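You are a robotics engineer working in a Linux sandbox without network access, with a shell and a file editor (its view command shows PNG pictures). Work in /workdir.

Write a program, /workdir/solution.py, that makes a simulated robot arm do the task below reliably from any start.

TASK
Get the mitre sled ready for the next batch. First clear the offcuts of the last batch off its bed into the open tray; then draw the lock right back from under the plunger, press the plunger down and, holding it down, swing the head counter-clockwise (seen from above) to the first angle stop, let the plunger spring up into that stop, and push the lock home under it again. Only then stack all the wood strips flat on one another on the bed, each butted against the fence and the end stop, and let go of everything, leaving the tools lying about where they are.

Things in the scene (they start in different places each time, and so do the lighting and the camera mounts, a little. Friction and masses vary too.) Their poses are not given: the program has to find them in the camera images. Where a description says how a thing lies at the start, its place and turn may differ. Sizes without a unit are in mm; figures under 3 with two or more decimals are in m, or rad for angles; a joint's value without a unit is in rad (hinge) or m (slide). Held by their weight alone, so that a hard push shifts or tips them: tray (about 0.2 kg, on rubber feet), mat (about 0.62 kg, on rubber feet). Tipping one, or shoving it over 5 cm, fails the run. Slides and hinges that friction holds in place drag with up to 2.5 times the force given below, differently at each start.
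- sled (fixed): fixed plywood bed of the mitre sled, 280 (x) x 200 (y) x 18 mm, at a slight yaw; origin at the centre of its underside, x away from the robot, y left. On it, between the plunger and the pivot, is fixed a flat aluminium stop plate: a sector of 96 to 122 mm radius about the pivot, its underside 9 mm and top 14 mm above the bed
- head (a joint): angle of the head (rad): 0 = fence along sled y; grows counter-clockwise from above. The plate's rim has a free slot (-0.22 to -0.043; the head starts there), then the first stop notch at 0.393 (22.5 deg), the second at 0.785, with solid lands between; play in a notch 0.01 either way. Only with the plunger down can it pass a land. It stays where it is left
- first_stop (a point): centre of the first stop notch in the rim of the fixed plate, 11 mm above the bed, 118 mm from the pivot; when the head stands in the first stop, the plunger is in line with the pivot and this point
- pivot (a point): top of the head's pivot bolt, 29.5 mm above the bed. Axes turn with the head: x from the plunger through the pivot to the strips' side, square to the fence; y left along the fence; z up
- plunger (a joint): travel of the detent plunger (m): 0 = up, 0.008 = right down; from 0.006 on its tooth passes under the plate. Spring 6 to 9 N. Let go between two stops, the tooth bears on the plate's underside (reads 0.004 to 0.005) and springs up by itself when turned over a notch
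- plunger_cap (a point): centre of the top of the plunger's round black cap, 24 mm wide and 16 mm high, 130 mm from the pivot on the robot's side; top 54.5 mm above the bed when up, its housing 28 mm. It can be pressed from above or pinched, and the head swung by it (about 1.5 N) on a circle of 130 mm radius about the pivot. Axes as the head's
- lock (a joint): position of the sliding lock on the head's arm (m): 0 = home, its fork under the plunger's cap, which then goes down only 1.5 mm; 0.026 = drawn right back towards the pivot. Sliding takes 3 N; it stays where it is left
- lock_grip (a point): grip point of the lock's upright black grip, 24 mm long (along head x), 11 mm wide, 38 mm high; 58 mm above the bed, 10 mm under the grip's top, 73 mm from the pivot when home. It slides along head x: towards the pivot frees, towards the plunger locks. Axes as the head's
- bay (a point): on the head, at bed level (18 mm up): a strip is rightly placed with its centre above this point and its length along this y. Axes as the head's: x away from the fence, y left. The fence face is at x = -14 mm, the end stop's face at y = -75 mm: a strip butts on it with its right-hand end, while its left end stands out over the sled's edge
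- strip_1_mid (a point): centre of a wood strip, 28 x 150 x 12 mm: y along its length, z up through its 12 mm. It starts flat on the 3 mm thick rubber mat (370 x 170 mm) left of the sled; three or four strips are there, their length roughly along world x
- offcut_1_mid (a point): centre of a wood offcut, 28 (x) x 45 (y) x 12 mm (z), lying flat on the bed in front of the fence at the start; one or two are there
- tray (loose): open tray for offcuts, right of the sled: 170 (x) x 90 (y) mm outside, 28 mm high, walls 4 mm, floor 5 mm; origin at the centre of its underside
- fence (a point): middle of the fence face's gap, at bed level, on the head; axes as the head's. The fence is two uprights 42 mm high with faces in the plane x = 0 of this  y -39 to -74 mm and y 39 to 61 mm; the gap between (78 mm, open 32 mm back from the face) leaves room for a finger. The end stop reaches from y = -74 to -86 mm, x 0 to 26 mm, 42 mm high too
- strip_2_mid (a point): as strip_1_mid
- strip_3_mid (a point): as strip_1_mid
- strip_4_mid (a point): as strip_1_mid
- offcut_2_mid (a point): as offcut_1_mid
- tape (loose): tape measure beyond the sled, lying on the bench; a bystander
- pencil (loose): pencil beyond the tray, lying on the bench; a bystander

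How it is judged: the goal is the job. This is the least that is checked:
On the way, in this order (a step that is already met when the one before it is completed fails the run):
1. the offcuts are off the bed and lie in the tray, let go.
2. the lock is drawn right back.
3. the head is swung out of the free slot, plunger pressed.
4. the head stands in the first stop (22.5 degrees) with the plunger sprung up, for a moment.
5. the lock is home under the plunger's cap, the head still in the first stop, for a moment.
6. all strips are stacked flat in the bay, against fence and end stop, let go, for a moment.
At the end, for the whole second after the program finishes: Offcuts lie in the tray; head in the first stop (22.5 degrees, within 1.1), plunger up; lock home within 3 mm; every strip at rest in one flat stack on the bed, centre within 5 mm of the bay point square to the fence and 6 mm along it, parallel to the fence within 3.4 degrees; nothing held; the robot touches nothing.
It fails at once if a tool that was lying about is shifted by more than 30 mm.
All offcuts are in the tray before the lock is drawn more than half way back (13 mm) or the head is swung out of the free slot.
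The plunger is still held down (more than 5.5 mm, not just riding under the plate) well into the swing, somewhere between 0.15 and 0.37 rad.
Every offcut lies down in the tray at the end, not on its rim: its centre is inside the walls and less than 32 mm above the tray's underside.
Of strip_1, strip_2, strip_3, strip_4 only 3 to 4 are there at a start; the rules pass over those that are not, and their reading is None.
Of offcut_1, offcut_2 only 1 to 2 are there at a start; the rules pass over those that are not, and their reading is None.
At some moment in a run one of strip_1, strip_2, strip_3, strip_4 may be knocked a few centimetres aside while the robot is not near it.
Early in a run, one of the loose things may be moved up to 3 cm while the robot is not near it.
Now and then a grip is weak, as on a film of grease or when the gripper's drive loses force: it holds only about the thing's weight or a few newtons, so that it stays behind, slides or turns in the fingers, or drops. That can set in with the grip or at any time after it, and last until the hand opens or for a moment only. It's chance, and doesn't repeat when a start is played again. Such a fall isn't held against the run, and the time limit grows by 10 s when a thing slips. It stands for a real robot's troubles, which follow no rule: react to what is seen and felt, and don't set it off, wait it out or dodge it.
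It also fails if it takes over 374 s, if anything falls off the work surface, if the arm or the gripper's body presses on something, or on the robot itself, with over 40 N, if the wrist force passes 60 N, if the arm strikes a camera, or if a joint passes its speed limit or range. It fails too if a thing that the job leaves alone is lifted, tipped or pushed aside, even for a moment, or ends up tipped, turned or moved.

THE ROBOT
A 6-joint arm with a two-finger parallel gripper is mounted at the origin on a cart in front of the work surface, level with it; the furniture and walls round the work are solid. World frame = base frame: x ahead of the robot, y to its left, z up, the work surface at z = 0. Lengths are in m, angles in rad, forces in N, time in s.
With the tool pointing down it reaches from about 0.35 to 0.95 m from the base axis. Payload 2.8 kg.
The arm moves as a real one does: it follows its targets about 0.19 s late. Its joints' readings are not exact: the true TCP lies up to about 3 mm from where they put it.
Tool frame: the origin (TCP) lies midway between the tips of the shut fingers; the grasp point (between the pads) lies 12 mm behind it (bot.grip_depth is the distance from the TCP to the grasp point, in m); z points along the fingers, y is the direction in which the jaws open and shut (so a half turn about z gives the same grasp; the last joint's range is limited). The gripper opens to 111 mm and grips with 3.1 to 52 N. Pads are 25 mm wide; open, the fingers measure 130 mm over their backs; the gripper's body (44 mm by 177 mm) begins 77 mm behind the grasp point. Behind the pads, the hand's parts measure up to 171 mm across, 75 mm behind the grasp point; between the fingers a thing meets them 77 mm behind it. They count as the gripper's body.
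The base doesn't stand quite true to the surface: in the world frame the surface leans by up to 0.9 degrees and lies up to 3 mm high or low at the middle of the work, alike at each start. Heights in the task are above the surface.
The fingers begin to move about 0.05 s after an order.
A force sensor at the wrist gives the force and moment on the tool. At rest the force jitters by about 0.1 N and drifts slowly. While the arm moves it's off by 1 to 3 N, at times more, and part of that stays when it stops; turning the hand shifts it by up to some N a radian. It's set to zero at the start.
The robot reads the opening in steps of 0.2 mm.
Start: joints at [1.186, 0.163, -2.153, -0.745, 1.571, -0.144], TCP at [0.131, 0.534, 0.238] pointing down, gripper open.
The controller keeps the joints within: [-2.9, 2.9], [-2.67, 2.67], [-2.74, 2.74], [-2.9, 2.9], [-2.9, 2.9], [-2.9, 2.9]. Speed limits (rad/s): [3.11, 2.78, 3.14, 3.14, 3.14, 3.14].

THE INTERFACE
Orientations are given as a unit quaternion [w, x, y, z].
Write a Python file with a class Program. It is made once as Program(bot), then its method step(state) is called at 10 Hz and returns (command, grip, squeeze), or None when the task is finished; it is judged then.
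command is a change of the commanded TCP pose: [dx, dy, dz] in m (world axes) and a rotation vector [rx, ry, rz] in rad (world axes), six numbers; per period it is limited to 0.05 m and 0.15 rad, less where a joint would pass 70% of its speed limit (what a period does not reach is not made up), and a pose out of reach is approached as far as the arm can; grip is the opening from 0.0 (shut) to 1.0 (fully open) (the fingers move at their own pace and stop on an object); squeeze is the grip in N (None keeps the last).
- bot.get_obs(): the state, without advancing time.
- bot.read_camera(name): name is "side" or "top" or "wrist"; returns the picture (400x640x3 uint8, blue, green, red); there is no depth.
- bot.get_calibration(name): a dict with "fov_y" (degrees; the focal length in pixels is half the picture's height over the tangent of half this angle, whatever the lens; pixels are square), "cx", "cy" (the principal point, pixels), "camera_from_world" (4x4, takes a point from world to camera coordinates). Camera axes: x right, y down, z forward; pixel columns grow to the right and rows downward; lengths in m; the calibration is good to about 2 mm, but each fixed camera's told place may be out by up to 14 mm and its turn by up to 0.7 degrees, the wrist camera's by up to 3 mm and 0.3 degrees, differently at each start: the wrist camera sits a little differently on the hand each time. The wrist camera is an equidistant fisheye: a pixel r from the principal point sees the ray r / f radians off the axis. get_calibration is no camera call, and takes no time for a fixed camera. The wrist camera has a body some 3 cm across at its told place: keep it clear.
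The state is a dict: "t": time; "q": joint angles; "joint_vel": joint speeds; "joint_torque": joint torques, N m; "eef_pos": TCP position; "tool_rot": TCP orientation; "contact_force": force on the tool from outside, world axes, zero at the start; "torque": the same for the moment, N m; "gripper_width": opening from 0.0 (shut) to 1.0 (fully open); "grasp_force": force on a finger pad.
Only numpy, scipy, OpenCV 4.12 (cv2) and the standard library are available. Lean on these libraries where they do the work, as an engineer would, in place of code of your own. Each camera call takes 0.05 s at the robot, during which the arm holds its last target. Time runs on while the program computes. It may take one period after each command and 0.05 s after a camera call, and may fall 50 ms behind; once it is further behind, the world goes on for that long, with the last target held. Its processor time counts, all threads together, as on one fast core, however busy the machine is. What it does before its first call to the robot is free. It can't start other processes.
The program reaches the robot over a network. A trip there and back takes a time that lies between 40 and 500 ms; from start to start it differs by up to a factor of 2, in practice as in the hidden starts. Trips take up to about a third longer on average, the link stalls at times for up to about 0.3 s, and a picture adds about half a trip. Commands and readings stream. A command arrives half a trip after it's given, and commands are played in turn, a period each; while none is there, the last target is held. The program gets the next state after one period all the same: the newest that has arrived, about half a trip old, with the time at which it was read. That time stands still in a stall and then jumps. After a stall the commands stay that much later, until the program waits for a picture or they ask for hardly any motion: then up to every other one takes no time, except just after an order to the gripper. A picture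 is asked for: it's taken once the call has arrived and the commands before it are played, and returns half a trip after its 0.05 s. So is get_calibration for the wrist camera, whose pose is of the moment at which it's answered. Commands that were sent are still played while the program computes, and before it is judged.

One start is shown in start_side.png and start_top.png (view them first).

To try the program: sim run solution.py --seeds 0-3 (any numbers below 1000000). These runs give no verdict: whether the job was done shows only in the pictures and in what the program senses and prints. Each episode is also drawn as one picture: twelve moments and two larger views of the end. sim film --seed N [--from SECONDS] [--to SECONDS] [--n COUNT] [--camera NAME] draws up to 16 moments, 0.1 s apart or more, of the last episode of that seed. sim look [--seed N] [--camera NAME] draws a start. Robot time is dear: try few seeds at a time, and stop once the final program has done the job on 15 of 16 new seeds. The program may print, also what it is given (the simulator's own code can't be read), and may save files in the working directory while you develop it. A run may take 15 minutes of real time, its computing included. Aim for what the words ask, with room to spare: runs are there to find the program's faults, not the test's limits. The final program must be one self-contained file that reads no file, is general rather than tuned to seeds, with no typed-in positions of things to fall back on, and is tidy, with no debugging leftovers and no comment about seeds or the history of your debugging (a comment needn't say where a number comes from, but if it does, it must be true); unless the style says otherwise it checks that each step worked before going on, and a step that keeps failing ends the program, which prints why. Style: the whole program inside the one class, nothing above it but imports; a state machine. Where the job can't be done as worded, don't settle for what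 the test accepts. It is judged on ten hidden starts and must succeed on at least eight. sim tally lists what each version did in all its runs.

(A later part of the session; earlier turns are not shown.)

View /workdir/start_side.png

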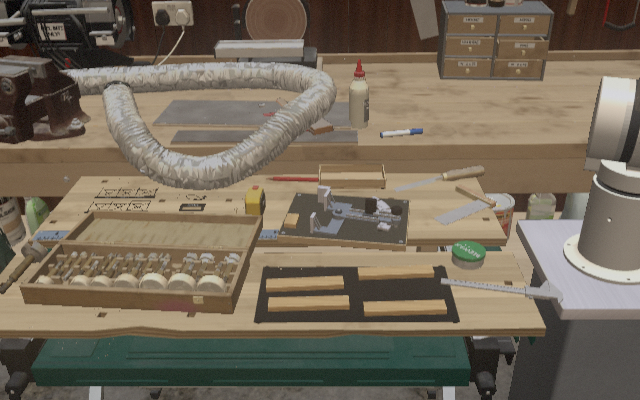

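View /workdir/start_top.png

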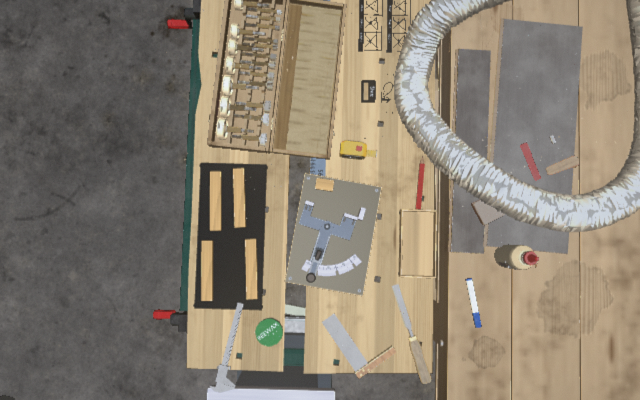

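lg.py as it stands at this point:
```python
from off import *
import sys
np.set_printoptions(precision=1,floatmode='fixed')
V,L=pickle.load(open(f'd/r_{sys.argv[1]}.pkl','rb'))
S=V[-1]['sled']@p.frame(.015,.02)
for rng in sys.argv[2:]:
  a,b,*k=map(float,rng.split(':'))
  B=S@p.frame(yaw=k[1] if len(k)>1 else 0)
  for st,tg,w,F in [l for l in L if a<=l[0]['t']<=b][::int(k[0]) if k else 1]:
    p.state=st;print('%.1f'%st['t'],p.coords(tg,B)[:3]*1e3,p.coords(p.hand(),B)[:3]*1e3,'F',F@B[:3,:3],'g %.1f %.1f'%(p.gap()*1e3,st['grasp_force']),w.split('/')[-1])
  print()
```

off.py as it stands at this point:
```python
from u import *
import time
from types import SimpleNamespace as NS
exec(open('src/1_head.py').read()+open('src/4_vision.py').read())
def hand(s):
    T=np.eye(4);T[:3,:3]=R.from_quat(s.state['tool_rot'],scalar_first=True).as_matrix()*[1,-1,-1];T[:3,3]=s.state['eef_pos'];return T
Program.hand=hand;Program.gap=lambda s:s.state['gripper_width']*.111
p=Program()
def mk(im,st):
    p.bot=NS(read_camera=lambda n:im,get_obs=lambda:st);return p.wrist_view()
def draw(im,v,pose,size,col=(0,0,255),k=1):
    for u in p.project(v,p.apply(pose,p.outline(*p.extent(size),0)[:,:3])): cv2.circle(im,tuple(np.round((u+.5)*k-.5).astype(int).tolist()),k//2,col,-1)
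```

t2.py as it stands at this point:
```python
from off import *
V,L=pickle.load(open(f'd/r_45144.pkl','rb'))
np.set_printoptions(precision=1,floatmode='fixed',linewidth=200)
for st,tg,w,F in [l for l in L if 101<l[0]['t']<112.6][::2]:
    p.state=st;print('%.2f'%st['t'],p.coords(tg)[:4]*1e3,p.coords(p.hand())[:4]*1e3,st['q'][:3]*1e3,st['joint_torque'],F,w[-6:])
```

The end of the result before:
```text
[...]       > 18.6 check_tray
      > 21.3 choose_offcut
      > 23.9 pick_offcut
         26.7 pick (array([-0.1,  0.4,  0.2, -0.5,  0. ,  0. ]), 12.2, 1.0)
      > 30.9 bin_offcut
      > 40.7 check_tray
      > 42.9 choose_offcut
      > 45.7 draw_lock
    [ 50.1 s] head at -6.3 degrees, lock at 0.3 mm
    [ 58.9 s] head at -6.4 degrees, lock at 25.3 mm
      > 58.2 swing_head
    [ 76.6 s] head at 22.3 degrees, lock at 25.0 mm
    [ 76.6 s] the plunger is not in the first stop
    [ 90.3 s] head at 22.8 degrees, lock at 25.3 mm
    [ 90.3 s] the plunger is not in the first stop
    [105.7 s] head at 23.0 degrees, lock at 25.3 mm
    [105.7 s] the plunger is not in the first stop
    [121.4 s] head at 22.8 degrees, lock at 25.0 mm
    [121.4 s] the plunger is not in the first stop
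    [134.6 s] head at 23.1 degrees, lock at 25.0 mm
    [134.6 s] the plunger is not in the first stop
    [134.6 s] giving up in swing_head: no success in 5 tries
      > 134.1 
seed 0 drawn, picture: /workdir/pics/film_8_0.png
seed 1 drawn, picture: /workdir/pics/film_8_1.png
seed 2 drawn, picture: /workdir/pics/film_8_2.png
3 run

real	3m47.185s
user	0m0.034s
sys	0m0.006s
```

```bash
cd /workdir; python3 lg.py 66824 53:56.5:3:-.111 60:74.5:2:.393 82:88:3:.393; python3 lg.py 76888 78:89.5:3:.393 97:102.5:3:.393;
```

```text
53.1 [-72.7  -0.0  46.5] [-72.7   0.4  47.2] F [ 0.2 -0.2 -0.4] g 31.0 0.0 set_jaws
53.4 [-72.7  -0.0  46.5] [-72.7   0.3  47.2] F [-0.5 -4.1  0.3] g 11.1 14.0 set_jaws
53.6 [-70.4  -0.0  46.5] [-72.7   0.3  47.2] F [-0.6 -3.7 -0.0] g 11.1 14.0 glide
53.9 [-64.6  -0.0  46.5] [-72.7   0.3  47.2] F [-0.4 -3.8  0.3] g 11.1 14.0 glide
54.2 [-57.5  -0.0  46.5] [-71.7   0.2  47.1] F [-5.4 -1.7  2.6] g 11.1 14.0 glide
54.5 [-51.0  -0.0  46.5] [-67.1   0.1  47.1] F [-6.0 -0.8  5.5] g 11.1 14.0 glide
54.8 [-47.3  -0.0  46.5] [-60.2   0.2  47.1] F [-5.3 -0.7  5.9] g 11.1 14.0 glide
55.1 [-46.4  -0.0  46.5] [-53.9   0.2  47.1] F [-5.2 -1.4  5.7] g 11.1 14.0 feel
55.4 [-45.5  -0.0  46.5] [-48.8   0.2  47.1] F [-5.2 -0.5  5.6] g 11.1 14.0 feel
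55.7 [-45.5  -0.0  46.5] [-47.7   0.2  47.0] F [-16.1  -1.6  15.8] g 11.1 14.0 set_jaws
56.0 [-45.5  -0.0  46.5] [-47.3   0.2  46.9] F [-19.3  -2.0  16.3] g 11.1 14.0 set_jaws
56.3 [-45.5  -0.0  46.5] [-45.5   0.1  46.9] F [ 0.3  0.0 -0.2] g 30.7 0.0 set_jaws

60.0 [-110.0   69.3   61.4] [-102.5   55.2   87.3] F [ 0.2  0.9 -0.5] g 38.5 0.0 glide
60.2 [-110.9   67.8   60.7] [-108.4   66.0   86.8] F [-0.1 -0.5  0.9] g 13.7 0.0 glide
60.4 [-112.2   65.6   59.8] [-108.2   67.8   77.4] F [1.7 0.1 0.6] g 0.4 0.0 glide
60.6 [-113.3   63.6   58.9] [-110.0   69.3   64.8] F [ 0.9 -0.6 -0.8] g 0.4 0.0 glide
60.8 [-113.8   62.8   58.5] [-109.5   69.0   62.9] F [ 0.4 -0.3  0.3] g 0.4 0.0 glide
61.0 [-113.8   62.8   58.5] [-109.9   69.1   61.6] F [-0.1 -0.2 -0.4] g 0.4 0.0 settle
61.2 [-113.8   62.8   58.5] [-112.0   66.0   60.0] F [0.3 0.4 0.1] g 0.4 0.0 settle
61.4 [-113.8   62.8   58.5] [-113.3   63.7   59.3] F [ 0.4 -0.2 -0.3] g 0.4 0.0 settle
61.6 [-113.8   62.8   58.5] [-113.5   63.2   59.2] F [ 0.2 -0.4 -0.0] g 0.4 0.0 settle
61.8 [-113.8   62.8   57.6] [-113.6   63.2   59.2] F [-0.1 -0.1  0.0] g 0.4 0.0 glide
62.0 [-113.8   62.8   55.4] [-113.6   63.1   59.2] F [ 0.0 -0.1  0.1] g 0.4 0.0 glide
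62.2 [-113.8   62.8   52.5] [-113.6   63.1   59.2] F [-0.1 -0.1  0.1] g 0.4 0.0 glide
62.4 [-113.8   62.8   49.6] [-113.5   63.0   58.9] F [-0.0 -0.5 -0.2] g 0.4 0.0 glide
62.6 [-113.8   62.8   47.4] [-113.4   63.0   57.0] F [-0.3  0.2 -0.1] g 0.4 0.0 glide
62.8 [-113.8   62.8   46.5] [-113.7   63.2   54.7] F [ 0.3 -0.5 -0.2] g 0.4 0.0 glide
63.0 [-113.8   62.8   46.3] [-113.7   63.3   52.3] F [-2.4  2.4  6.2] g 0.4 3.2 feel
63.2 [-113.8   62.8   46.0] [-113.6   63.3   49.7] F [-2.7  2.1  7.4] g 0.4 3.7 feel
63.4 [-113.8   62.8   45.8] [-113.6   63.3   47.7] F [-2.6  2.0  8.4] g 0.4 4.1 feel
63.6 [-113.8   62.8   45.5] [-113.6   63.3   47.2] F [-2.3  2.4  8.6] g 0.4 4.2 feel
63.8 [-113.8   62.8   45.3] [-113.6   63.3   46.9] F [-3.0  2.3  8.4] g 0.4 4.3 feel
64.0 [-113.8   62.8   45.1] [-113.6   63.3   46.7] F [-2.9  2.3  8.6] g 0.4 4.3 feel
64.2 [-113.8   62.8   44.8] [-113.5   63.3   46.5] F [-3.1  2.6  8.8] g 0.4 4.4 feel
64.4 [-113.8   62.8   44.6] [-113.5   63.3   46.2] F [-4.0  3.0 10.3] g 0.4 5.1 feel
64.6 [-113.8   62.8   44.6] [-113.5   63.2   46.1] F [-6.2  5.0 15.0] g 0.4 7.5 settle
64.8 [-113.8   62.8   44.6] [-113.4   63.1   46.1] F [-8.7  6.8 19.6] g 0.4 9.7 settle
65.0 [-113.8   62.8   44.6] [-113.3   63.1   46.0] F [-11.1   7.8  24.2] g 0.4 12.0 settle
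65.2 [-113.8   62.8   44.6] [-113.4   63.1   46.1] F [-9.2  6.7 23.4] g 0.4 11.6 settle
65.4 [-115.5   60.3   44.6] [-113.3   63.1   46.1] F [-9.5  6.8 23.5] g 0.4 11.6 swing_head
65.5 [-117.2   57.8   44.7] [-113.4   63.1   46.1] F [-9.5  6.8 23.3] g 0.4 11.6 swing_head
65.8 [-118.8   55.2   44.8] [-113.3   63.1   46.1] F [-9.3  6.8 23.3] g 0.4 11.6 swing_head
66.0 [-120.4   52.6   44.8] [-113.9   62.1   46.1] F [-9.7  7.0 22.8] g 0.4 11.8 swing_head
66.2 [-121.8   50.0   44.8] [-115.4   59.8   46.1] F [-5.1  4.9 17.4] g 0.4 8.8 swing_head
66.4 [-123.0   47.2   44.8] [-116.8   57.2   46.1] F [-2.3  3.2 13.3] g 0.4 7.0 swing_head
66.6 [-124.1   44.4   44.8] [-118.2   54.7   46.1] F [ 0.5  2.5 10.5] g 0.4 5.3 swing_head
66.8 [-125.0   41.5   44.7] [-119.8   51.4   46.2] F [3.3 1.5 8.7] g 0.4 4.2 swing_head
67.0 [-125.8   38.6   44.7] [-120.9   49.0   46.3] F [ 6.5 -0.2  8.3] g 0.4 4.2 swing_head
67.2 [-126.4   35.6   44.6] [-122.1   46.6   46.4] F [ 8.4 -1.4  8.7] g 0.4 4.1 swing_head
67.4 [-126.9   32.6   44.5] [-123.6   43.9   46.3] F [ 9.1 -1.5  8.2] g 0.4 4.1 swing_head
67.6 [-127.4   29.6   44.5] [-124.8   42.1   46.2] F [ 8.8 -1.1  8.6] g 0.4 4.3 swing_head
67.8 [-127.8   26.6   44.4] [-126.0   39.9   46.2] F [ 8.7 -1.3  8.3] g 0.4 4.1 swing_head
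68.0 [-128.2   23.7   44.4] [-127.1   37.0   46.4] F [3.5 0.9 8.4] g 0.4 4.1 swing_head
68.2 [-128.6   20.7   44.3] [-128.0   33.2   46.3] F [3.0 0.8 9.0] g 0.4 4.3 swing_head
68.4 [-129.1   17.8   44.2] [-128.5   30.8   46.2] F [0.6 2.5 8.1] g 0.4 4.3 swing_head
68.6 [-129.4   14.8   44.2] [-129.1   28.0   46.1] F [-0.5  2.0  8.5] g 0.4 4.3 swing_head
68.8 [-129.8   11.8   44.1] [-129.5   25.7   46.0] F [-1.1  2.1  8.1] g 0.4 4.4 swing_head
69.0 [-130.1    8.8   44.1] [-130.2   22.0   45.9] F [-1.6  2.2  8.8] g 0.4 4.4 swing_head
69.2 [-130.3    5.8   44.0] [-130.6   19.2   45.9] F [-1.9  2.8  8.5] g 0.4 4.2 swing_head
69.4 [-130.5    2.9   43.9] [-131.0   16.0   45.6] F [-2.2  2.6  9.7] g 0.4 5.2 swing_head
69.6 [-130.6    1.4   43.9] [-131.3   12.7   45.6] F [-3.5  1.7 11.0] g 0.4 5.5 settle
69.8 [-130.6    1.4   43.9] [-131.5   10.1   45.5] F [-2.9  2.2 11.8] g 0.4 5.7 settle
70.0 [-130.6    1.4   43.9] [-131.8    6.7   45.4] F [-3.4  1.9 11.4] g 0.4 5.8 settle
70.2 [-130.6    1.4   43.9] [-131.9    4.2   45.5] F [-2.6  2.7 11.1] g 0.4 5.6 settle
70.4 [-130.6    1.4   43.9] [-131.9    3.4   45.4] F [-2.1  2.3 11.4] g 0.4 5.6 settle
70.6 [-130.6   -0.5   43.9] [-131.9    3.3   45.4] F [-2.5  2.1 11.3] g 0.4 5.6 swing_head
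70.8 [-130.7   -1.4   43.9] [-131.9    3.3   45.5] F [-2.3  2.0 11.3] g 0.4 5.6 settle
71.0 [-130.7   -1.4   43.9] [-131.9    3.3   45.4] F [-2.3  2.0 11.3] g 0.4 5.6 settle
71.2 [-130.7   -1.4   43.9] [-131.8    2.4   45.5] F [-2.7  1.5 10.7] g 0.4 5.4 settle
71.4 [-130.7   -1.4   43.9] [-132.0    0.9   45.5] F [-2.0  2.2  8.9] g 0.4 4.5 settle
71.6 [-130.7   -1.4   43.9] [-132.0    0.7   45.4] F [-1.4  2.3  9.3] g 0.4 4.5 swing_head
71.8 [-130.7   -1.4   45.3] [-132.0    0.7   45.4] F [-1.4  2.3  9.1] g 0.4 4.5 swing_head
72.0 [-130.7   -1.4   46.7] [-132.0    0.6   45.4] F [-1.3  2.2  9.3] g 0.4 4.5 swing_head
72.2 [-130.7   -1.4   48.1] [-132.0    0.7   45.4] F [-1.4  2.1  9.2] g 0.4 4.5 swing_head
72.4 [-130.7   -1.4   49.5] [-132.0    0.7   45.3] F [-0.8  1.8 17.5] g 0.4 8.6 swing_head
72.6 [-130.7   -1.4   50.9] [-131.9    0.5   45.2] F [-4.3  1.8 26.6] g 0.4 13.3 swing_head
72.8 [-130.7   -1.4   52.3] [-132.2    1.0   45.5] F [ 4.9 -1.9  8.4] g 0.4 4.2 swing_head
72.9 [-130.7   -1.4   53.7] [-132.3    1.0   46.3] F [ 5.0 -2.4  7.9] g 0.4 4.0 swing_head
73.2 [-130.7   -1.4   55.1] [-132.3    1.0   48.1] F [ 5.6 -2.0  7.4] g 0.4 3.6 swing_head
73.4 [-130.7   -1.4   56.5] [-132.5    1.1   49.0] F [ 3.4 -2.3  4.3] g 0.4 2.1 swing_head
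73.6 [-130.7   -1.4   57.9] [-132.4    1.0   51.2] F [-0.1  0.2 -0.2] g 0.4 0.0 swing_head
73.8 [-130.7   -1.4   59.3] [-130.9   -0.5   54.6] F [-0.5 -0.3  0.3] g 0.4 0.0 swing_head
74.0 [-130.7   -1.4   63.9] [-130.7   -0.8   56.2] F [-0.1  0.0  0.1] g 0.4 0.0 glide
74.2 [-130.7   -1.4   81.1] [-130.6   -0.9   57.5] F [ 0.2  0.2 -0.1] g 0.4 0.0 glide
74.4 [-126.7   -2.5   85.8] [-130.5   -1.0   59.1] F [-0.0 -0.1 -0.0] g 0.4 0.0 glide

82.1 [-130.0    0.6   44.7] [-129.1    0.0   46.8] F [-5.6  1.8  7.9] g 0.4 4.1 feel
82.4 [-130.0    0.6   44.3] [-129.1   -0.0   46.5] F [-5.8  1.4  8.3] g 0.4 4.2 feel
82.7 [-130.0    0.6   44.0] [-129.1    0.0   46.1] F [-5.7  1.5  8.4] g 0.4 4.3 feel
83.0 [-130.0    0.6   43.6] [-129.1   -0.0   45.8] F [-5.7  1.8  8.5] g 0.4 4.3 feel
83.2 [-130.0    0.6   43.3] [-129.1   -0.0   45.5] F [-6.0  1.7  8.4] g 0.4 4.4 feel
83.5 [-130.0    0.6   43.1] [-129.0   -0.3   45.4] F [-8.5  2.1 13.4] g 0.4 6.9 settle
83.9 [-130.0    0.6   43.1] [-128.9   -0.6   45.3] F [-11.8   2.3  18.2] g 0.4 9.4 settle
84.2 [-130.0    0.6   43.1] [-128.9   -0.7   45.3] F [-13.0   2.4  20.6] g 0.4 10.5 settle
84.4 [-130.4    0.0   43.2] [-128.9   -0.8   45.3] F [-13.3   2.7  20.5] g 0.4 10.5 swing_head
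84.8 [-130.4    0.0   43.2] [-128.8   -0.8   45.3] F [-12.9   2.3  20.6] g 0.4 10.5 settle
85.1 [-130.4    0.0   43.2] [-128.9   -0.7   45.3] F [-12.8   2.1  20.7] g 0.4 10.4 settle
85.4 [-130.4    0.0   43.2] [-129.1   -1.1   45.3] F [-8.3  2.3 18.2] g 0.4 9.2 swing_head
85.6 [-130.4    0.0   45.3] [-129.1   -1.1   45.3] F [-8.2  2.2 18.1] g 0.4 9.2 swing_head
86.0 [-130.4    0.0   47.4] [-129.1   -1.1   45.3] F [-8.4  2.2 18.0] g 0.4 9.2 swing_head
86.3 [-130.4    0.0   49.5] [-129.0   -1.1   45.3] F [-8.1  2.2 18.0] g 0.4 9.2 swing_head
86.5 [-130.4    0.0   51.6] [-129.2   -1.0   46.2] F [-3.9 -1.7  7.9] g 0.4 4.0 swing_head
86.8 [-130.4    0.0   53.7] [-129.2   -1.0   48.3] F [-3.4 -1.9  7.1] g 0.4 3.6 swing_head
87.2 [-130.4    0.0   55.8] [-130.0   -0.1   50.2] F [-0.3  0.3 -0.3] g 0.4 0.0 swing_head
87.5 [-130.4    0.0   57.9] [-129.9   -0.4   53.9] F [ 0.0 -0.0  0.1] g 0.4 0.0 swing_head
87.8 [-130.4    0.0   60.0] [-130.0   -0.0   55.6] F [-0.1 -0.3 -0.3] g 0.4 0.0 swing_head

78.1 [-108.8   71.1   45.9] [-108.4   71.4   47.4] F [-2.3  1.9  8.3] g 0.4 4.2 feel
78.4 [-108.8   71.1   45.5] [-108.5   71.4   47.0] F [-2.4  2.3  8.6] g 0.4 4.3 feel
78.7 [-108.8   71.1   45.2] [-108.4   71.3   46.7] F [-2.5  2.2  8.7] g 0.4 4.3 feel
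79.0 [-108.8   71.1   44.8] [-108.4   71.4   46.3] F [-2.4  2.3  8.7] g 0.4 4.4 feel
79.3 [-108.8   71.1   44.8] [-108.3   71.3   46.2] F [-5.3  5.6 15.5] g 0.4 7.7 settle
79.6 [-108.8   71.1   44.8] [-108.2   71.2   46.2] F [-8.2  8.1 20.8] g 0.4 10.3 settle
79.9 [-110.7   68.8   44.9] [-108.2   71.1   46.2] F [-8.0  8.0 20.7] g 0.4 10.3 swing_head
80.2 [-113.4   65.2   44.9] [-108.2   71.2   46.1] F [-8.0  8.3 20.9] g 0.4 10.3 swing_head
80.5 [-115.9   61.5   44.9] [-110.3   68.3   46.2] F [-3.0  5.4 16.5] g 0.4 8.3 swing_head
80.8 [-117.9   57.5   44.9] [-112.8   64.8   46.3] F [ 4.7  0.9 10.1] g 0.4 4.8 swing_head
81.1 [-119.5   53.4   44.8] [-115.1   61.4   46.5] F [ 8.9 -1.7  9.0] g 0.4 4.2 swing_head
81.4 [-120.9   49.1   44.7] [-117.7   58.2   46.5] F [ 7.7 -1.0  8.0] g 0.4 4.1 swing_head
81.7 [-122.2   44.9   44.6] [-120.1   54.6   46.6] F [4.5 1.6 8.9] g 0.4 4.1 swing_head
82.0 [-123.6   40.7   44.5] [-121.7   50.7   46.3] F [2.8 2.4 8.8] g 0.4 4.4 swing_head
82.3 [-124.9   36.4   44.5] [-123.1   46.7   46.1] F [ 0.4  2.9 11.4] g 0.4 5.5 swing_head
82.6 [-126.1   32.2   44.4] [-124.7   42.0   46.1] F [-2.4  3.6 13.9] g 0.4 6.8 swing_head
82.9 [-127.3   27.9   44.4] [-126.0   37.9   46.1] F [-2.0  3.3 14.8] g 0.4 7.3 swing_head
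83.2 [-128.3   23.6   44.4] [-127.1   33.8   46.1] F [-1.6  3.4 14.5] g 0.4 7.2 swing_head
83.5 [-129.1   19.2   44.4] [-128.2   29.5   46.1] F [-2.2  2.7 13.3] g 0.4 6.9 swing_head
83.8 [-129.8   14.8   44.4] [-129.1   25.1   46.0] F [-0.9  3.5 13.7] g 0.4 6.7 swing_head
84.1 [-130.2   10.4   44.3] [-129.8   21.0   46.0] F [-0.3  2.8 13.6] g 0.4 6.7 swing_head
84.4 [-130.5    6.0   44.3] [-130.4   16.5   46.0] F [-0.6  2.2 13.2] g 0.4 6.7 swing_head
84.7 [-130.7    1.6   44.3] [-130.9   12.0   46.0] F [-0.4  2.8 13.7] g 0.4 6.8 swing_head
85.0 [-130.7    1.6   44.3] [-131.1    7.3   46.0] F [-1.3  2.8 14.1] g 0.4 7.0 settle
85.3 [-130.7    1.6   44.3] [-131.3    3.9   46.0] F [-1.4  3.1 14.4] g 0.4 7.1 settle
85.6 [-130.7   -0.4   44.2] [-131.3    3.4   46.0] F [-1.1  2.9 14.4] g 0.4 7.1 swing_head
85.9 [-130.7   -1.4   44.2] [-131.3    3.3   46.0] F [-1.2  3.1 14.4] g 0.4 7.1 settle
86.2 [-130.7   -1.4   44.2] [-131.3    1.6   46.0] F [ 0.0  2.6 10.6] g 0.4 5.2 settle
86.5 [-130.7   -1.4   44.2] [-131.3    0.4   46.0] F [-1.0  2.9 15.2] g 0.4 7.5 swing_head
86.8 [-130.7   -1.4   46.3] [-131.3    0.4   46.0] F [-1.2  2.9 14.8] g 0.4 7.4 swing_head
87.1 [-130.7   -1.4   48.4] [-131.3    0.5   45.9] F [-0.8  2.3 18.7] g 0.4 9.4 swing_head
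87.4 [-130.7   -1.4   50.5] [-131.3    0.3   45.8] F [-1.1  1.2 25.9] g 0.4 12.7 swing_head
87.7 [-130.7   -1.4   52.6] [-131.7    1.0   46.5] F [ 7.7 -2.8  8.4] g 0.4 4.1 swing_head
88.0 [-130.7   -1.4   54.7] [-131.8    1.1   48.4] F [ 7.9 -2.6  7.8] g 0.4 3.7 swing_head
88.3 [-130.7   -1.4   56.8] [-132.5    2.0   49.6] F [ 2.1 -2.7  3.7] g 0.4 1.9 swing_head
88.6 [-130.7   -1.4   58.9] [-131.3    0.3   53.9] F [ 0.2 -0.7  0.6] g 0.4 0.0 swing_head
88.9 [-130.7   -1.4   64.2] [-130.6   -0.8   57.5] F [0.2 0.2 0.1] g 0.4 0.0 glide
89.2 [-130.7   -1.4   85.0] [-130.4   -1.0   59.6] F [ 0.1  0.0 -0.2] g 0.4 0.0 glide

97.0 [-130.0    1.5   44.0] [-129.2    0.8   46.0] F [-6.0  2.9  9.9] g 0.4 4.9 feel
97.3 [-130.0    1.5   43.9] [-129.2    0.5   46.0] F [-6.4  3.1 13.0] g 0.4 6.6 settle
97.7 [-130.0    1.5   43.9] [-129.1    0.2   46.0] F [-8.0  3.4 16.6] g 0.4 8.3 settle
97.9 [-130.1    0.8   43.9] [-129.1    0.1   46.0] F [-8.3  3.0 16.9] g 0.4 8.5 swing_head
98.2 [-130.2    0.1   43.9] [-129.1    0.1   46.0] F [-8.4  2.8 16.9] g 0.4 8.5 settle
98.5 [-130.2    0.1   43.9] [-129.4   -0.3   46.0] F [ 0.3  2.7 15.5] g 0.4 7.8 settle
98.8 [-130.2   -0.4   43.9] [-129.5   -0.4   45.9] F [ 2.1  2.6 14.7] g 0.4 7.5 swing_head
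99.1 [-130.2   -0.8   43.9] [-129.5   -0.5   46.0] F [ 2.3  2.2 14.9] g 0.4 7.5 settle
99.4 [-130.2   -0.8   43.9] [-129.4   -0.8   46.1] F [-1.0  2.3  8.4] g 0.4 4.2 settle
99.8 [-130.2   -0.8   43.9] [-129.4   -1.4   46.2] F [1.0 2.4 7.9] g 0.4 4.2 swing_head
100.0 [-130.2   -0.8   46.0] [-129.5   -1.4   46.2] F [1.1 2.4 7.9] g 0.4 4.2 swing_head
100.3 [-130.2   -0.8   48.1] [-129.5   -1.4   46.2] F [1.2 2.4 7.9] g 0.4 4.2 swing_head
100.6 [-130.2   -0.8   50.2] [-129.5   -1.4   46.0] F [ 2.3  0.7 10.4] g 0.4 5.4 swing_head
100.9 [-130.2   -0.8   52.3] [-129.5   -1.3   47.5] F [ 3.4 -0.3  7.6] g 0.4 3.9 swing_head
101.2 [-130.2   -0.8   54.4] [-129.6   -1.3   49.6] F [ 4.3 -1.1  5.0] g 0.4 2.1 swing_head
101.5 [-130.2   -0.8   56.5] [-130.4   -0.2   52.1] F [ 0.3 -1.0 -0.2] g 0.4 0.0 swing_head
101.8 [-130.2   -0.8   58.6] [-130.3   -0.1   54.8] F [-0.2 -0.3 -0.1] g 0.4 0.0 swing_head
102.1 [-130.2   -0.8   63.9] [-129.7   -0.5   57.3] F [ 0.0  0.4 -0.2] g 0.4 0.0 glide
102.5 [-130.2   -0.8   85.0] [-130.3   -0.7   59.5] F [ 0.3 -0.2 -0.3] g 0.4 0.0 glide
```

```bash
cd /workdir; cat > t2.py <<'E'
from off import *
import sys
for id in sys.argv[1:]:
  V,L=pickle.load(open(f'd/r_{id}.pkl','rb'));S=V[-1]['sled'];o=[];lt=0
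  for st,tg,w,F in L:
    p.state=st;x,y,z=p.coords(p.hand(),S@p.frame(.015,.02))[:3]*1e3
    if w.startswith('swing') and 47.5<z<56 :
        if st['t']-lt>1: o.append('\n%.1f a=%.1f:'%(st['t'],np.degrees(np.arctan2(-y,-x))))
        lt=st['t'];o.append('%.1f/%.1f'%(z,F[2]))
  print(id,' '.join(o))
E
python3 t2.py 66824 76888 45144
```

```text
66824 
62.8 a=-6.6: 54.7/-0.2 53.5/5.9 52.3/6.3 51.5/7.1 49.7/7.4 48.4/7.9 47.7/8.4 
73.2 a=22.1: 48.1/7.3 48.6/7.2 49.0/4.3 49.3/0.1 51.2/-0.2 53.1/-0.2 54.6/0.3 55.4/0.0 
80.5 a=22.2: 55.8/-0.4 54.3/0.2 52.2/-0.3 50.8/0.1 49.6/-0.3 48.9/7.7 48.2/7.6 47.8/7.9 47.6/8.1 47.5/8.2 
86.7 a=22.9: 47.5/7.1 48.3/7.1 49.0/6.7 49.2/-0.1 50.2/-0.3 51.8/-0.3 53.2/-0.4 53.9/0.1 54.3/-0.6 55.0/-0.6 55.6/-0.3 
94.0 a=22.7: 55.9/-0.4 54.4/0.1 52.9/0.3 51.5/0.3 50.3/-0.2 49.4/0.5 49.2/4.3 47.8/8.2 47.5/8.1 
101.9 a=22.7: 47.9/7.1 48.5/6.9 48.8/7.0 49.0/2.7 50.5/-0.6 51.9/-0.2 53.0/-0.4 53.7/-0.0 54.4/0.2 55.1/-0.3 55.8/-0.0 
109.5 a=22.8: 54.9/-0.5 53.8/-0.4 51.9/0.1 51.0/0.2 49.9/0.0 48.7/7.6 48.2/7.9 47.7/7.8 
117.7 a=22.6: 48.2/7.1 49.1/5.2 49.2/2.1 49.2/1.2 51.5/-0.4 52.5/-0.4 53.5/0.0 54.4/-0.3 55.2/-0.7 55.8/-0.4 56.0/-0.3 
125.1 a=22.6: 56.0/-0.4 54.4/0.5 53.3/0.1 51.8/0.2 50.0/0.3 49.0/7.3 48.4/7.4 47.8/7.9 47.5/8.0 
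131.1 a=22.8: 47.9/7.6 48.7/6.8 49.1/2.0 49.1/0.2 50.7/-0.1 52.1/0.1 53.3/0.0 54.1/0.2 54.7/0.1 55.4/0.3
76888 
77.4 a=-10.8: 55.2/0.7 53.5/6.1 52.3/6.6 51.4/7.2 49.5/7.6 48.8/7.9 48.0/8.6 
87.9 a=22.1: 47.8/8.1 48.4/7.8 49.1/7.4 49.6/4.4 49.6/3.6 50.4/-0.4 52.5/0.7 53.9/0.6 55.9/0.2 
94.7 a=21.9: 55.4/-0.1 54.3/0.1 52.4/-0.0 51.1/0.0 49.8/-0.2 49.0/7.6 48.4/8.0 48.0/8.1 47.7/8.0 47.6/8.2 
100.9 a=23.1: 47.5/7.6 48.3/7.2 49.1/7.3 49.6/5.0 49.6/2.3 50.5/-0.7 52.1/-0.2 53.5/-0.5 54.3/0.1 54.8/-0.1 56.0/-0.3 
107.9 a=22.9: 54.6/0.2 53.3/0.1 51.9/0.4 50.8/-0.1 49.3/7.7 48.7/7.8 48.0/7.9 47.6/8.2 
113.9 a=22.8: 48.1/7.4 48.7/7.6 49.4/7.2 49.6/2.4 49.9/-0.5 51.1/-0.5 52.6/0.2 53.9/-0.5 54.3/-0.5 55.2/-0.3 55.6/-0.2 
120.7 a=22.9: 55.4/0.2 53.3/-0.2 51.9/0.3 50.4/-0.1 49.5/8.3 48.6/8.7 48.0/8.1 47.5/8.3 
126.8 a=22.8: 48.1/7.3 48.8/6.9 49.5/7.0 49.6/2.3 50.1/0.6 50.8/0.6 52.7/-0.1 54.0/-0.1 54.8/-0.2 55.3/-0.3 
134.0 a=22.8: 52.1/-0.0 50.8/-0.4 50.0/-0.6 49.5/6.5 48.8/7.1 48.1/7.5 47.9/7.9 
139.8 a=22.8: 48.0/7.3 48.5/7.2 49.3/6.7 49.7/1.9 49.8/-1.0 51.2/-0.5 52.4/-0.1 53.6/-0.2 54.2/-0.6 55.2/-0.7 55.8/-0.4
45144 
98.5 a=-11.4: 54.9/0.0 53.1/6.1 52.0/6.5 50.3/7.5 49.3/8.1 48.3/8.3 47.6/8.5 
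103.9 a=2.7: 47.5/7.8 47.6/7.6 47.6/7.1 47.6/7.4 47.7/7.4 47.7/7.9 47.8/7.8 47.6/7.6 
113.4 a=22.8: 47.9/6.7 48.6/6.8 48.8/3.6 48.9/1.1 49.2/-0.1 49.5/-0.2 51.5/-0.8 51.6/-0.2 52.3/0.1 53.6/-0.3 54.2/-0.2 54.8/0.0 55.6/-0.7 
121.1 a=22.8: 54.1/-0.0 52.7/0.3 51.3/0.1 49.9/0.4 49.1/0.1 48.4/7.9 47.8/7.9 47.6/8.0 
128.4 a=23.0: 48.2/7.0 48.8/2.1 48.8/2.5 49.0/-0.4 50.5/-0.4 52.3/-0.4 53.1/-0.3 53.8/-0.4 54.5/0.0 55.1/-0.4 55.8/-0.3 
135.8 a=23.2: 55.8/0.2 54.2/-0.3 52.6/-0.5 51.2/-0.1 50.2/-0.2 49.0/0.1 48.4/7.5 47.9/7.6 47.5/7.9 
143.3 a=22.9: 47.8/7.1 48.4/6.8 48.8/2.3 48.8/0.6 49.5/-0.1 51.4/-0.2 52.3/-0.5 53.3/-0.1 54.0/0.0 54.6/-0.1 55.3/0.0 55.9/-0.1 
150.8 a=22.8: 55.4/0.1 54.6/0.5 52.9/0.2 51.1/0.1 49.9/0.2 48.8/0.4 48.3/7.7 47.9/7.8 47.5/8.0 
158.2 a=23.0: 47.8/7.7 48.1/7.7 48.8/3.7 48.8/0.2 49.5/-0.1 51.3/0.2 52.5/-0.1 53.2/0.1 53.7/0.2 54.6/0.4 55.2/0.2 55.8/0.1 
165.6 a=23.3: 55.7/0.0 54.4/0.2 52.9/0.5 52.2/0.3 50.9/0.6 49.1/-0.1 48.7/3.4 48.1/8.3 47.5/8.5 
173.0 a=22.8: 47.6/7.6 48.3/7.0 48.8/2.6 48.8/1.0 49.6/-0.0 51.1/0.1 52.3/0.0 52.9/0.1 53.3/-0.1 54.5/0.4 55.1/-0.0 55.6/0.3
```

```bash
cd /workdir; cat >> off.py <<'E'
def use(d):
    for k in('mount','sled','mat','tray','held','lens'): setattr(p,k,d[k])
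    p.angle=None if d['angle'] is None else float(d['angle'])
    return NS(image=d['image'].astype('f4'),clear=d['clear'].astype('f4'),hand=d['hand'],lens=d['lens'])
def load(id): return pickle.load(open(f'd/r_{id}.pkl','rb'))
E
sed -i "s|^exec(.*|exec(open('solution.py').read())|" off.py
cat > t3.py <<'E'
from off import *
acc={k:[] for k in range(6)};prof=[]
for id in (66824,76888,45144):
  V,L=load(id)
  for d in V:
    if 'read_head' in d['tag']:
        v=use(d);s,a=p.fit_sled(v,p.sled);h=p.head_at(a,s)
        m=p.match_parts(v,s,a,2)
        x=p.solve(lambda x:p.misfit(m[2],h@p.frame(*x)),[.01,.01,.01,.1]);y=p.solve(lambda x:p.misfit(m[1],s@p.frame(*x)),[.01,.01,0,0])
        print(id,round(d['t']),round(np.degrees(a),2),(p.coords(s,p.sled)*1e3).round(1),(x*1e3).round(1),(y*1e3).round(1))
        if a>.3:
            acc[0].append(p.colours(v,h,p.grid(-.15,.08,-.025,.025,.022,.000125)))
            acc[1].append(p.colours(v,h,p.grid(-.15,.08,-.025,.025,.048,.000125)))
        else:
            acc[2].append(p.colours(v,p.head_at(p.FIRST_STOP,s),p.grid(-.15,.08,-.025,.025,.014,.000125)))
            acc[3].append(p.colours(v,h,p.grid(-.15,.08,-.025,.025,.022,.000125)))
o=[np.mean(acc[k],0)[::-1].astype('u1') for k in range(4)]
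for i in o: i[200,::4]=(0,0,255);i[::4,1200]=(0,0,255)
cv2.imwrite('d/m.png',np.vstack(o))
E
python3 t3.py
```

View /workdir/d/m.png

```text
Traceback (most recent call last):
  File "/workdir/t3.py", line 1, in <module>
    from off import *
  File "/workdir/off.py", line 8, in <module>
    p=Program()
TypeError: Program.__init__() missing 1 required positional argument: 'bot'
```

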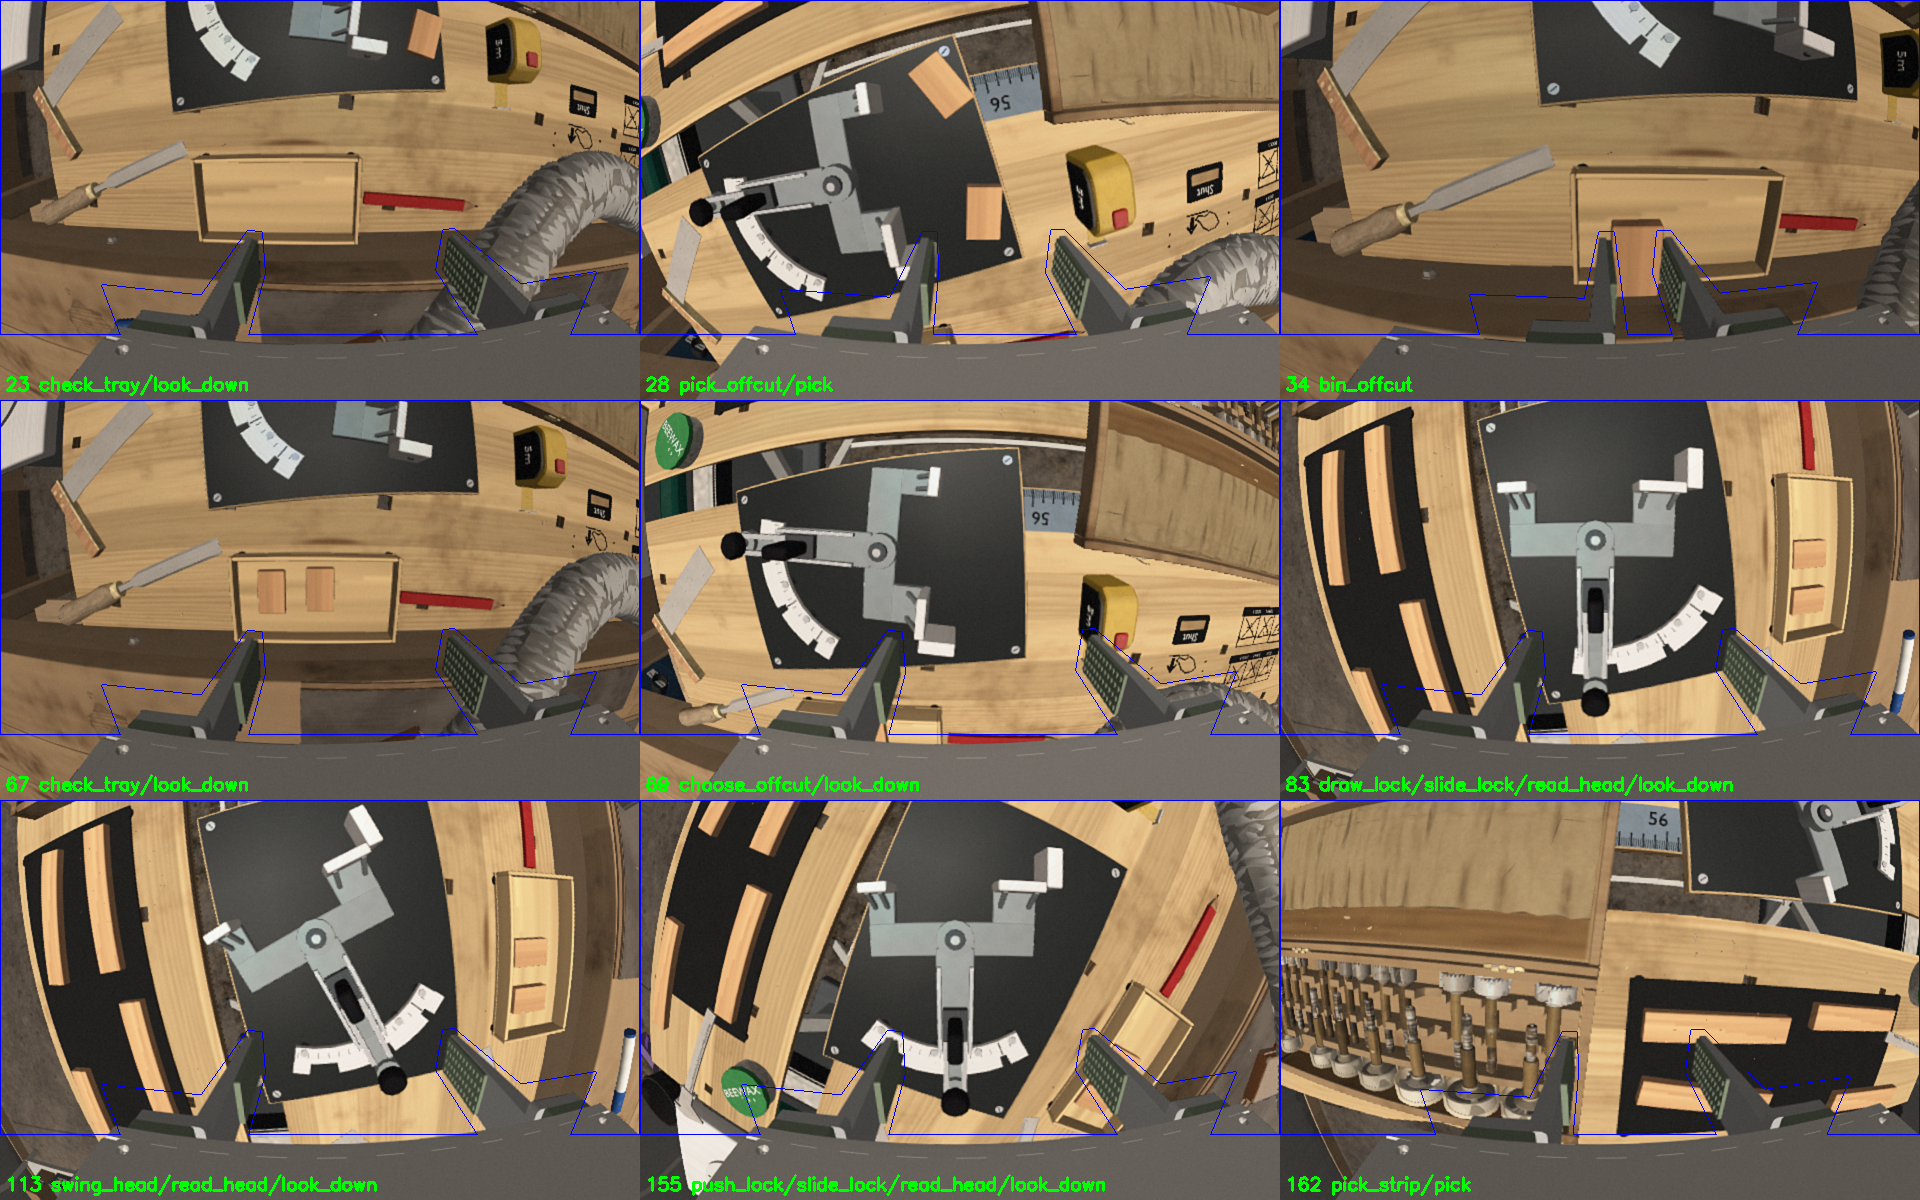

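```bash
cd /workdir; sed -i 's/p=Program()/p=Program(None)/' off.py; python3 t3.py
```

View /workdir/d/m.png

```text
66824 50 -6.32 [-0.2  0.2  0.5 -0.   3.6 -1.5] [ 0.2  0.1 -0.9 -1.8] [-0.5 -0.2  0.   0. ]
66824 59 -6.37 [-0.1  0.2  0.5  0.2  3.7 -1.7] [ 0.2  0.1 -0.7 -2.2] [-0.6 -0.1  0.   0. ]
66824 77 22.27 [-0.1  0.4  0.2  1.   0.1 -4.9] [ 0.2 -0.  -0.8 -2. ] [-0.7 -0.1  0.   0. ]
66824 90 22.81 [-0.1  0.4  0.2  1.3 -0.5 -5.4] [ 0.2  0.1 -0.5 -2.3] [-0.7 -0.2  0.   0. ]
66824 106 22.96 [-0.2  0.4  0.2  1.2 -0.7 -5.5] [ 0.1  0.1 -0.5 -1.5] [-0.6 -0.2  0.   0. ]
66824 121 22.81 [-0.2  0.4  0.2  1.1 -0.5 -5.9] [ 0.2  0.1 -0.5 -2.2] [-0.6 -0.2  0.   0. ]
66824 135 23.11 [-0.1  0.4  0.2  1.1 -0.4 -5.8] [ 0.2  0.  -0.5 -1.3] [-0.7 -0.2  0.   0. ]
76888 66 -11.03 [-0.3  0.4  0.1 -0.1  6.1 -7.6] [ 0.1  0.2 -0.8 -1.8] [-0.5 -0.1  0.   0. ]
76888 74 -10.64 [-0.2  0.4  0.1 -0.3  5.4 -6.3] [ 0.2  0.2 -0.6 -2.3] [-0.4 -0.1  0.   0. ]
76888 91 21.88 [ -0.2   0.7  -0.2   0.5   1.9 -10.9] [ 0.1  0.  -0.4 -0.6] [-0.6 -0.1  0.   0. ]
76888 104 23.04 [ -0.3   0.7  -0.3   0.6   1.3 -11.2] [ 0.1 -0.1 -0.9 -0.5] [-0.6 -0.2  0.   0. ]
76888 117 23.03 [ -0.3   0.7  -0.3   0.7   1.3 -11. ] [ 0.1 -0.1 -0.9 -0.6] [-0.6 -0.2  0.   0. ]
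76888 130 22.97 [ -0.3   0.7  -0.4   0.7   1.4 -10.6] [ 0.1 -0.1 -0.9 -0.6] [-0.6 -0.2  0.   0. ]
76888 143 23.0 [ -0.3   0.7  -0.3   0.6   1.2 -11.2] [ 0.1 -0.1 -0.8 -0.5] [-0.6 -0.2  0.   0. ]
45144 71 -11.28 [-0.1  0.4  0.4  0.1  4.3 -4.2] [ 0.1  0.2 -0.8 -1.8] [-0.5 -0.   0.   0. ]
45144 80 -11.26 [-0.   0.3  0.4 -0.2  5.  -3.4] [ 0.1  0.1 -0.8 -2. ] [-0.5  0.1  0.   0. ]
45144 87 -11.25 [-0.   0.3  0.4 -0.2  4.9 -3.2] [ 0.1  0.2 -0.9 -2. ] [-0.5  0.1  0.   0. ]
45144 95 -11.25 [-0.   0.4  0.3 -0.2  4.9 -3.1] [ 0.1  0.1 -0.9 -2. ] [-0.5  0.1  0.   0. ]
45144 117 22.96 [-0.2  0.6  0.   0.6 -0.4 -4.4] [ 0.1  0.1 -0.3 -0.9] [-0.5 -0.2  0.   0. ]
45144 132 23.31 [-0.2  0.5  0.   0.6 -0.8 -3.7] [ 0.1  0.1 -0.5 -1.7] [-0.5 -0.2  0.   0. ]
45144 147 22.99 [-0.1  0.6  0.   0.8 -0.5 -5.1] [ 0.1  0.1 -0.4 -0.9] [-0.5 -0.2  0.   0. ]
45144 162 23.42 [-0.2  0.5  0.   0.5 -0.9 -3.6] [ 0.1  0.1 -0.3 -1.4] [-0.5 -0.2  0.   0. ]
45144 177 22.96 [-0.2  0.5  0.   0.6 -0.3 -4.4] [ 0.1  0.1 -0.3 -0.9] [-0.5 -0.2  0.   0. ]
```

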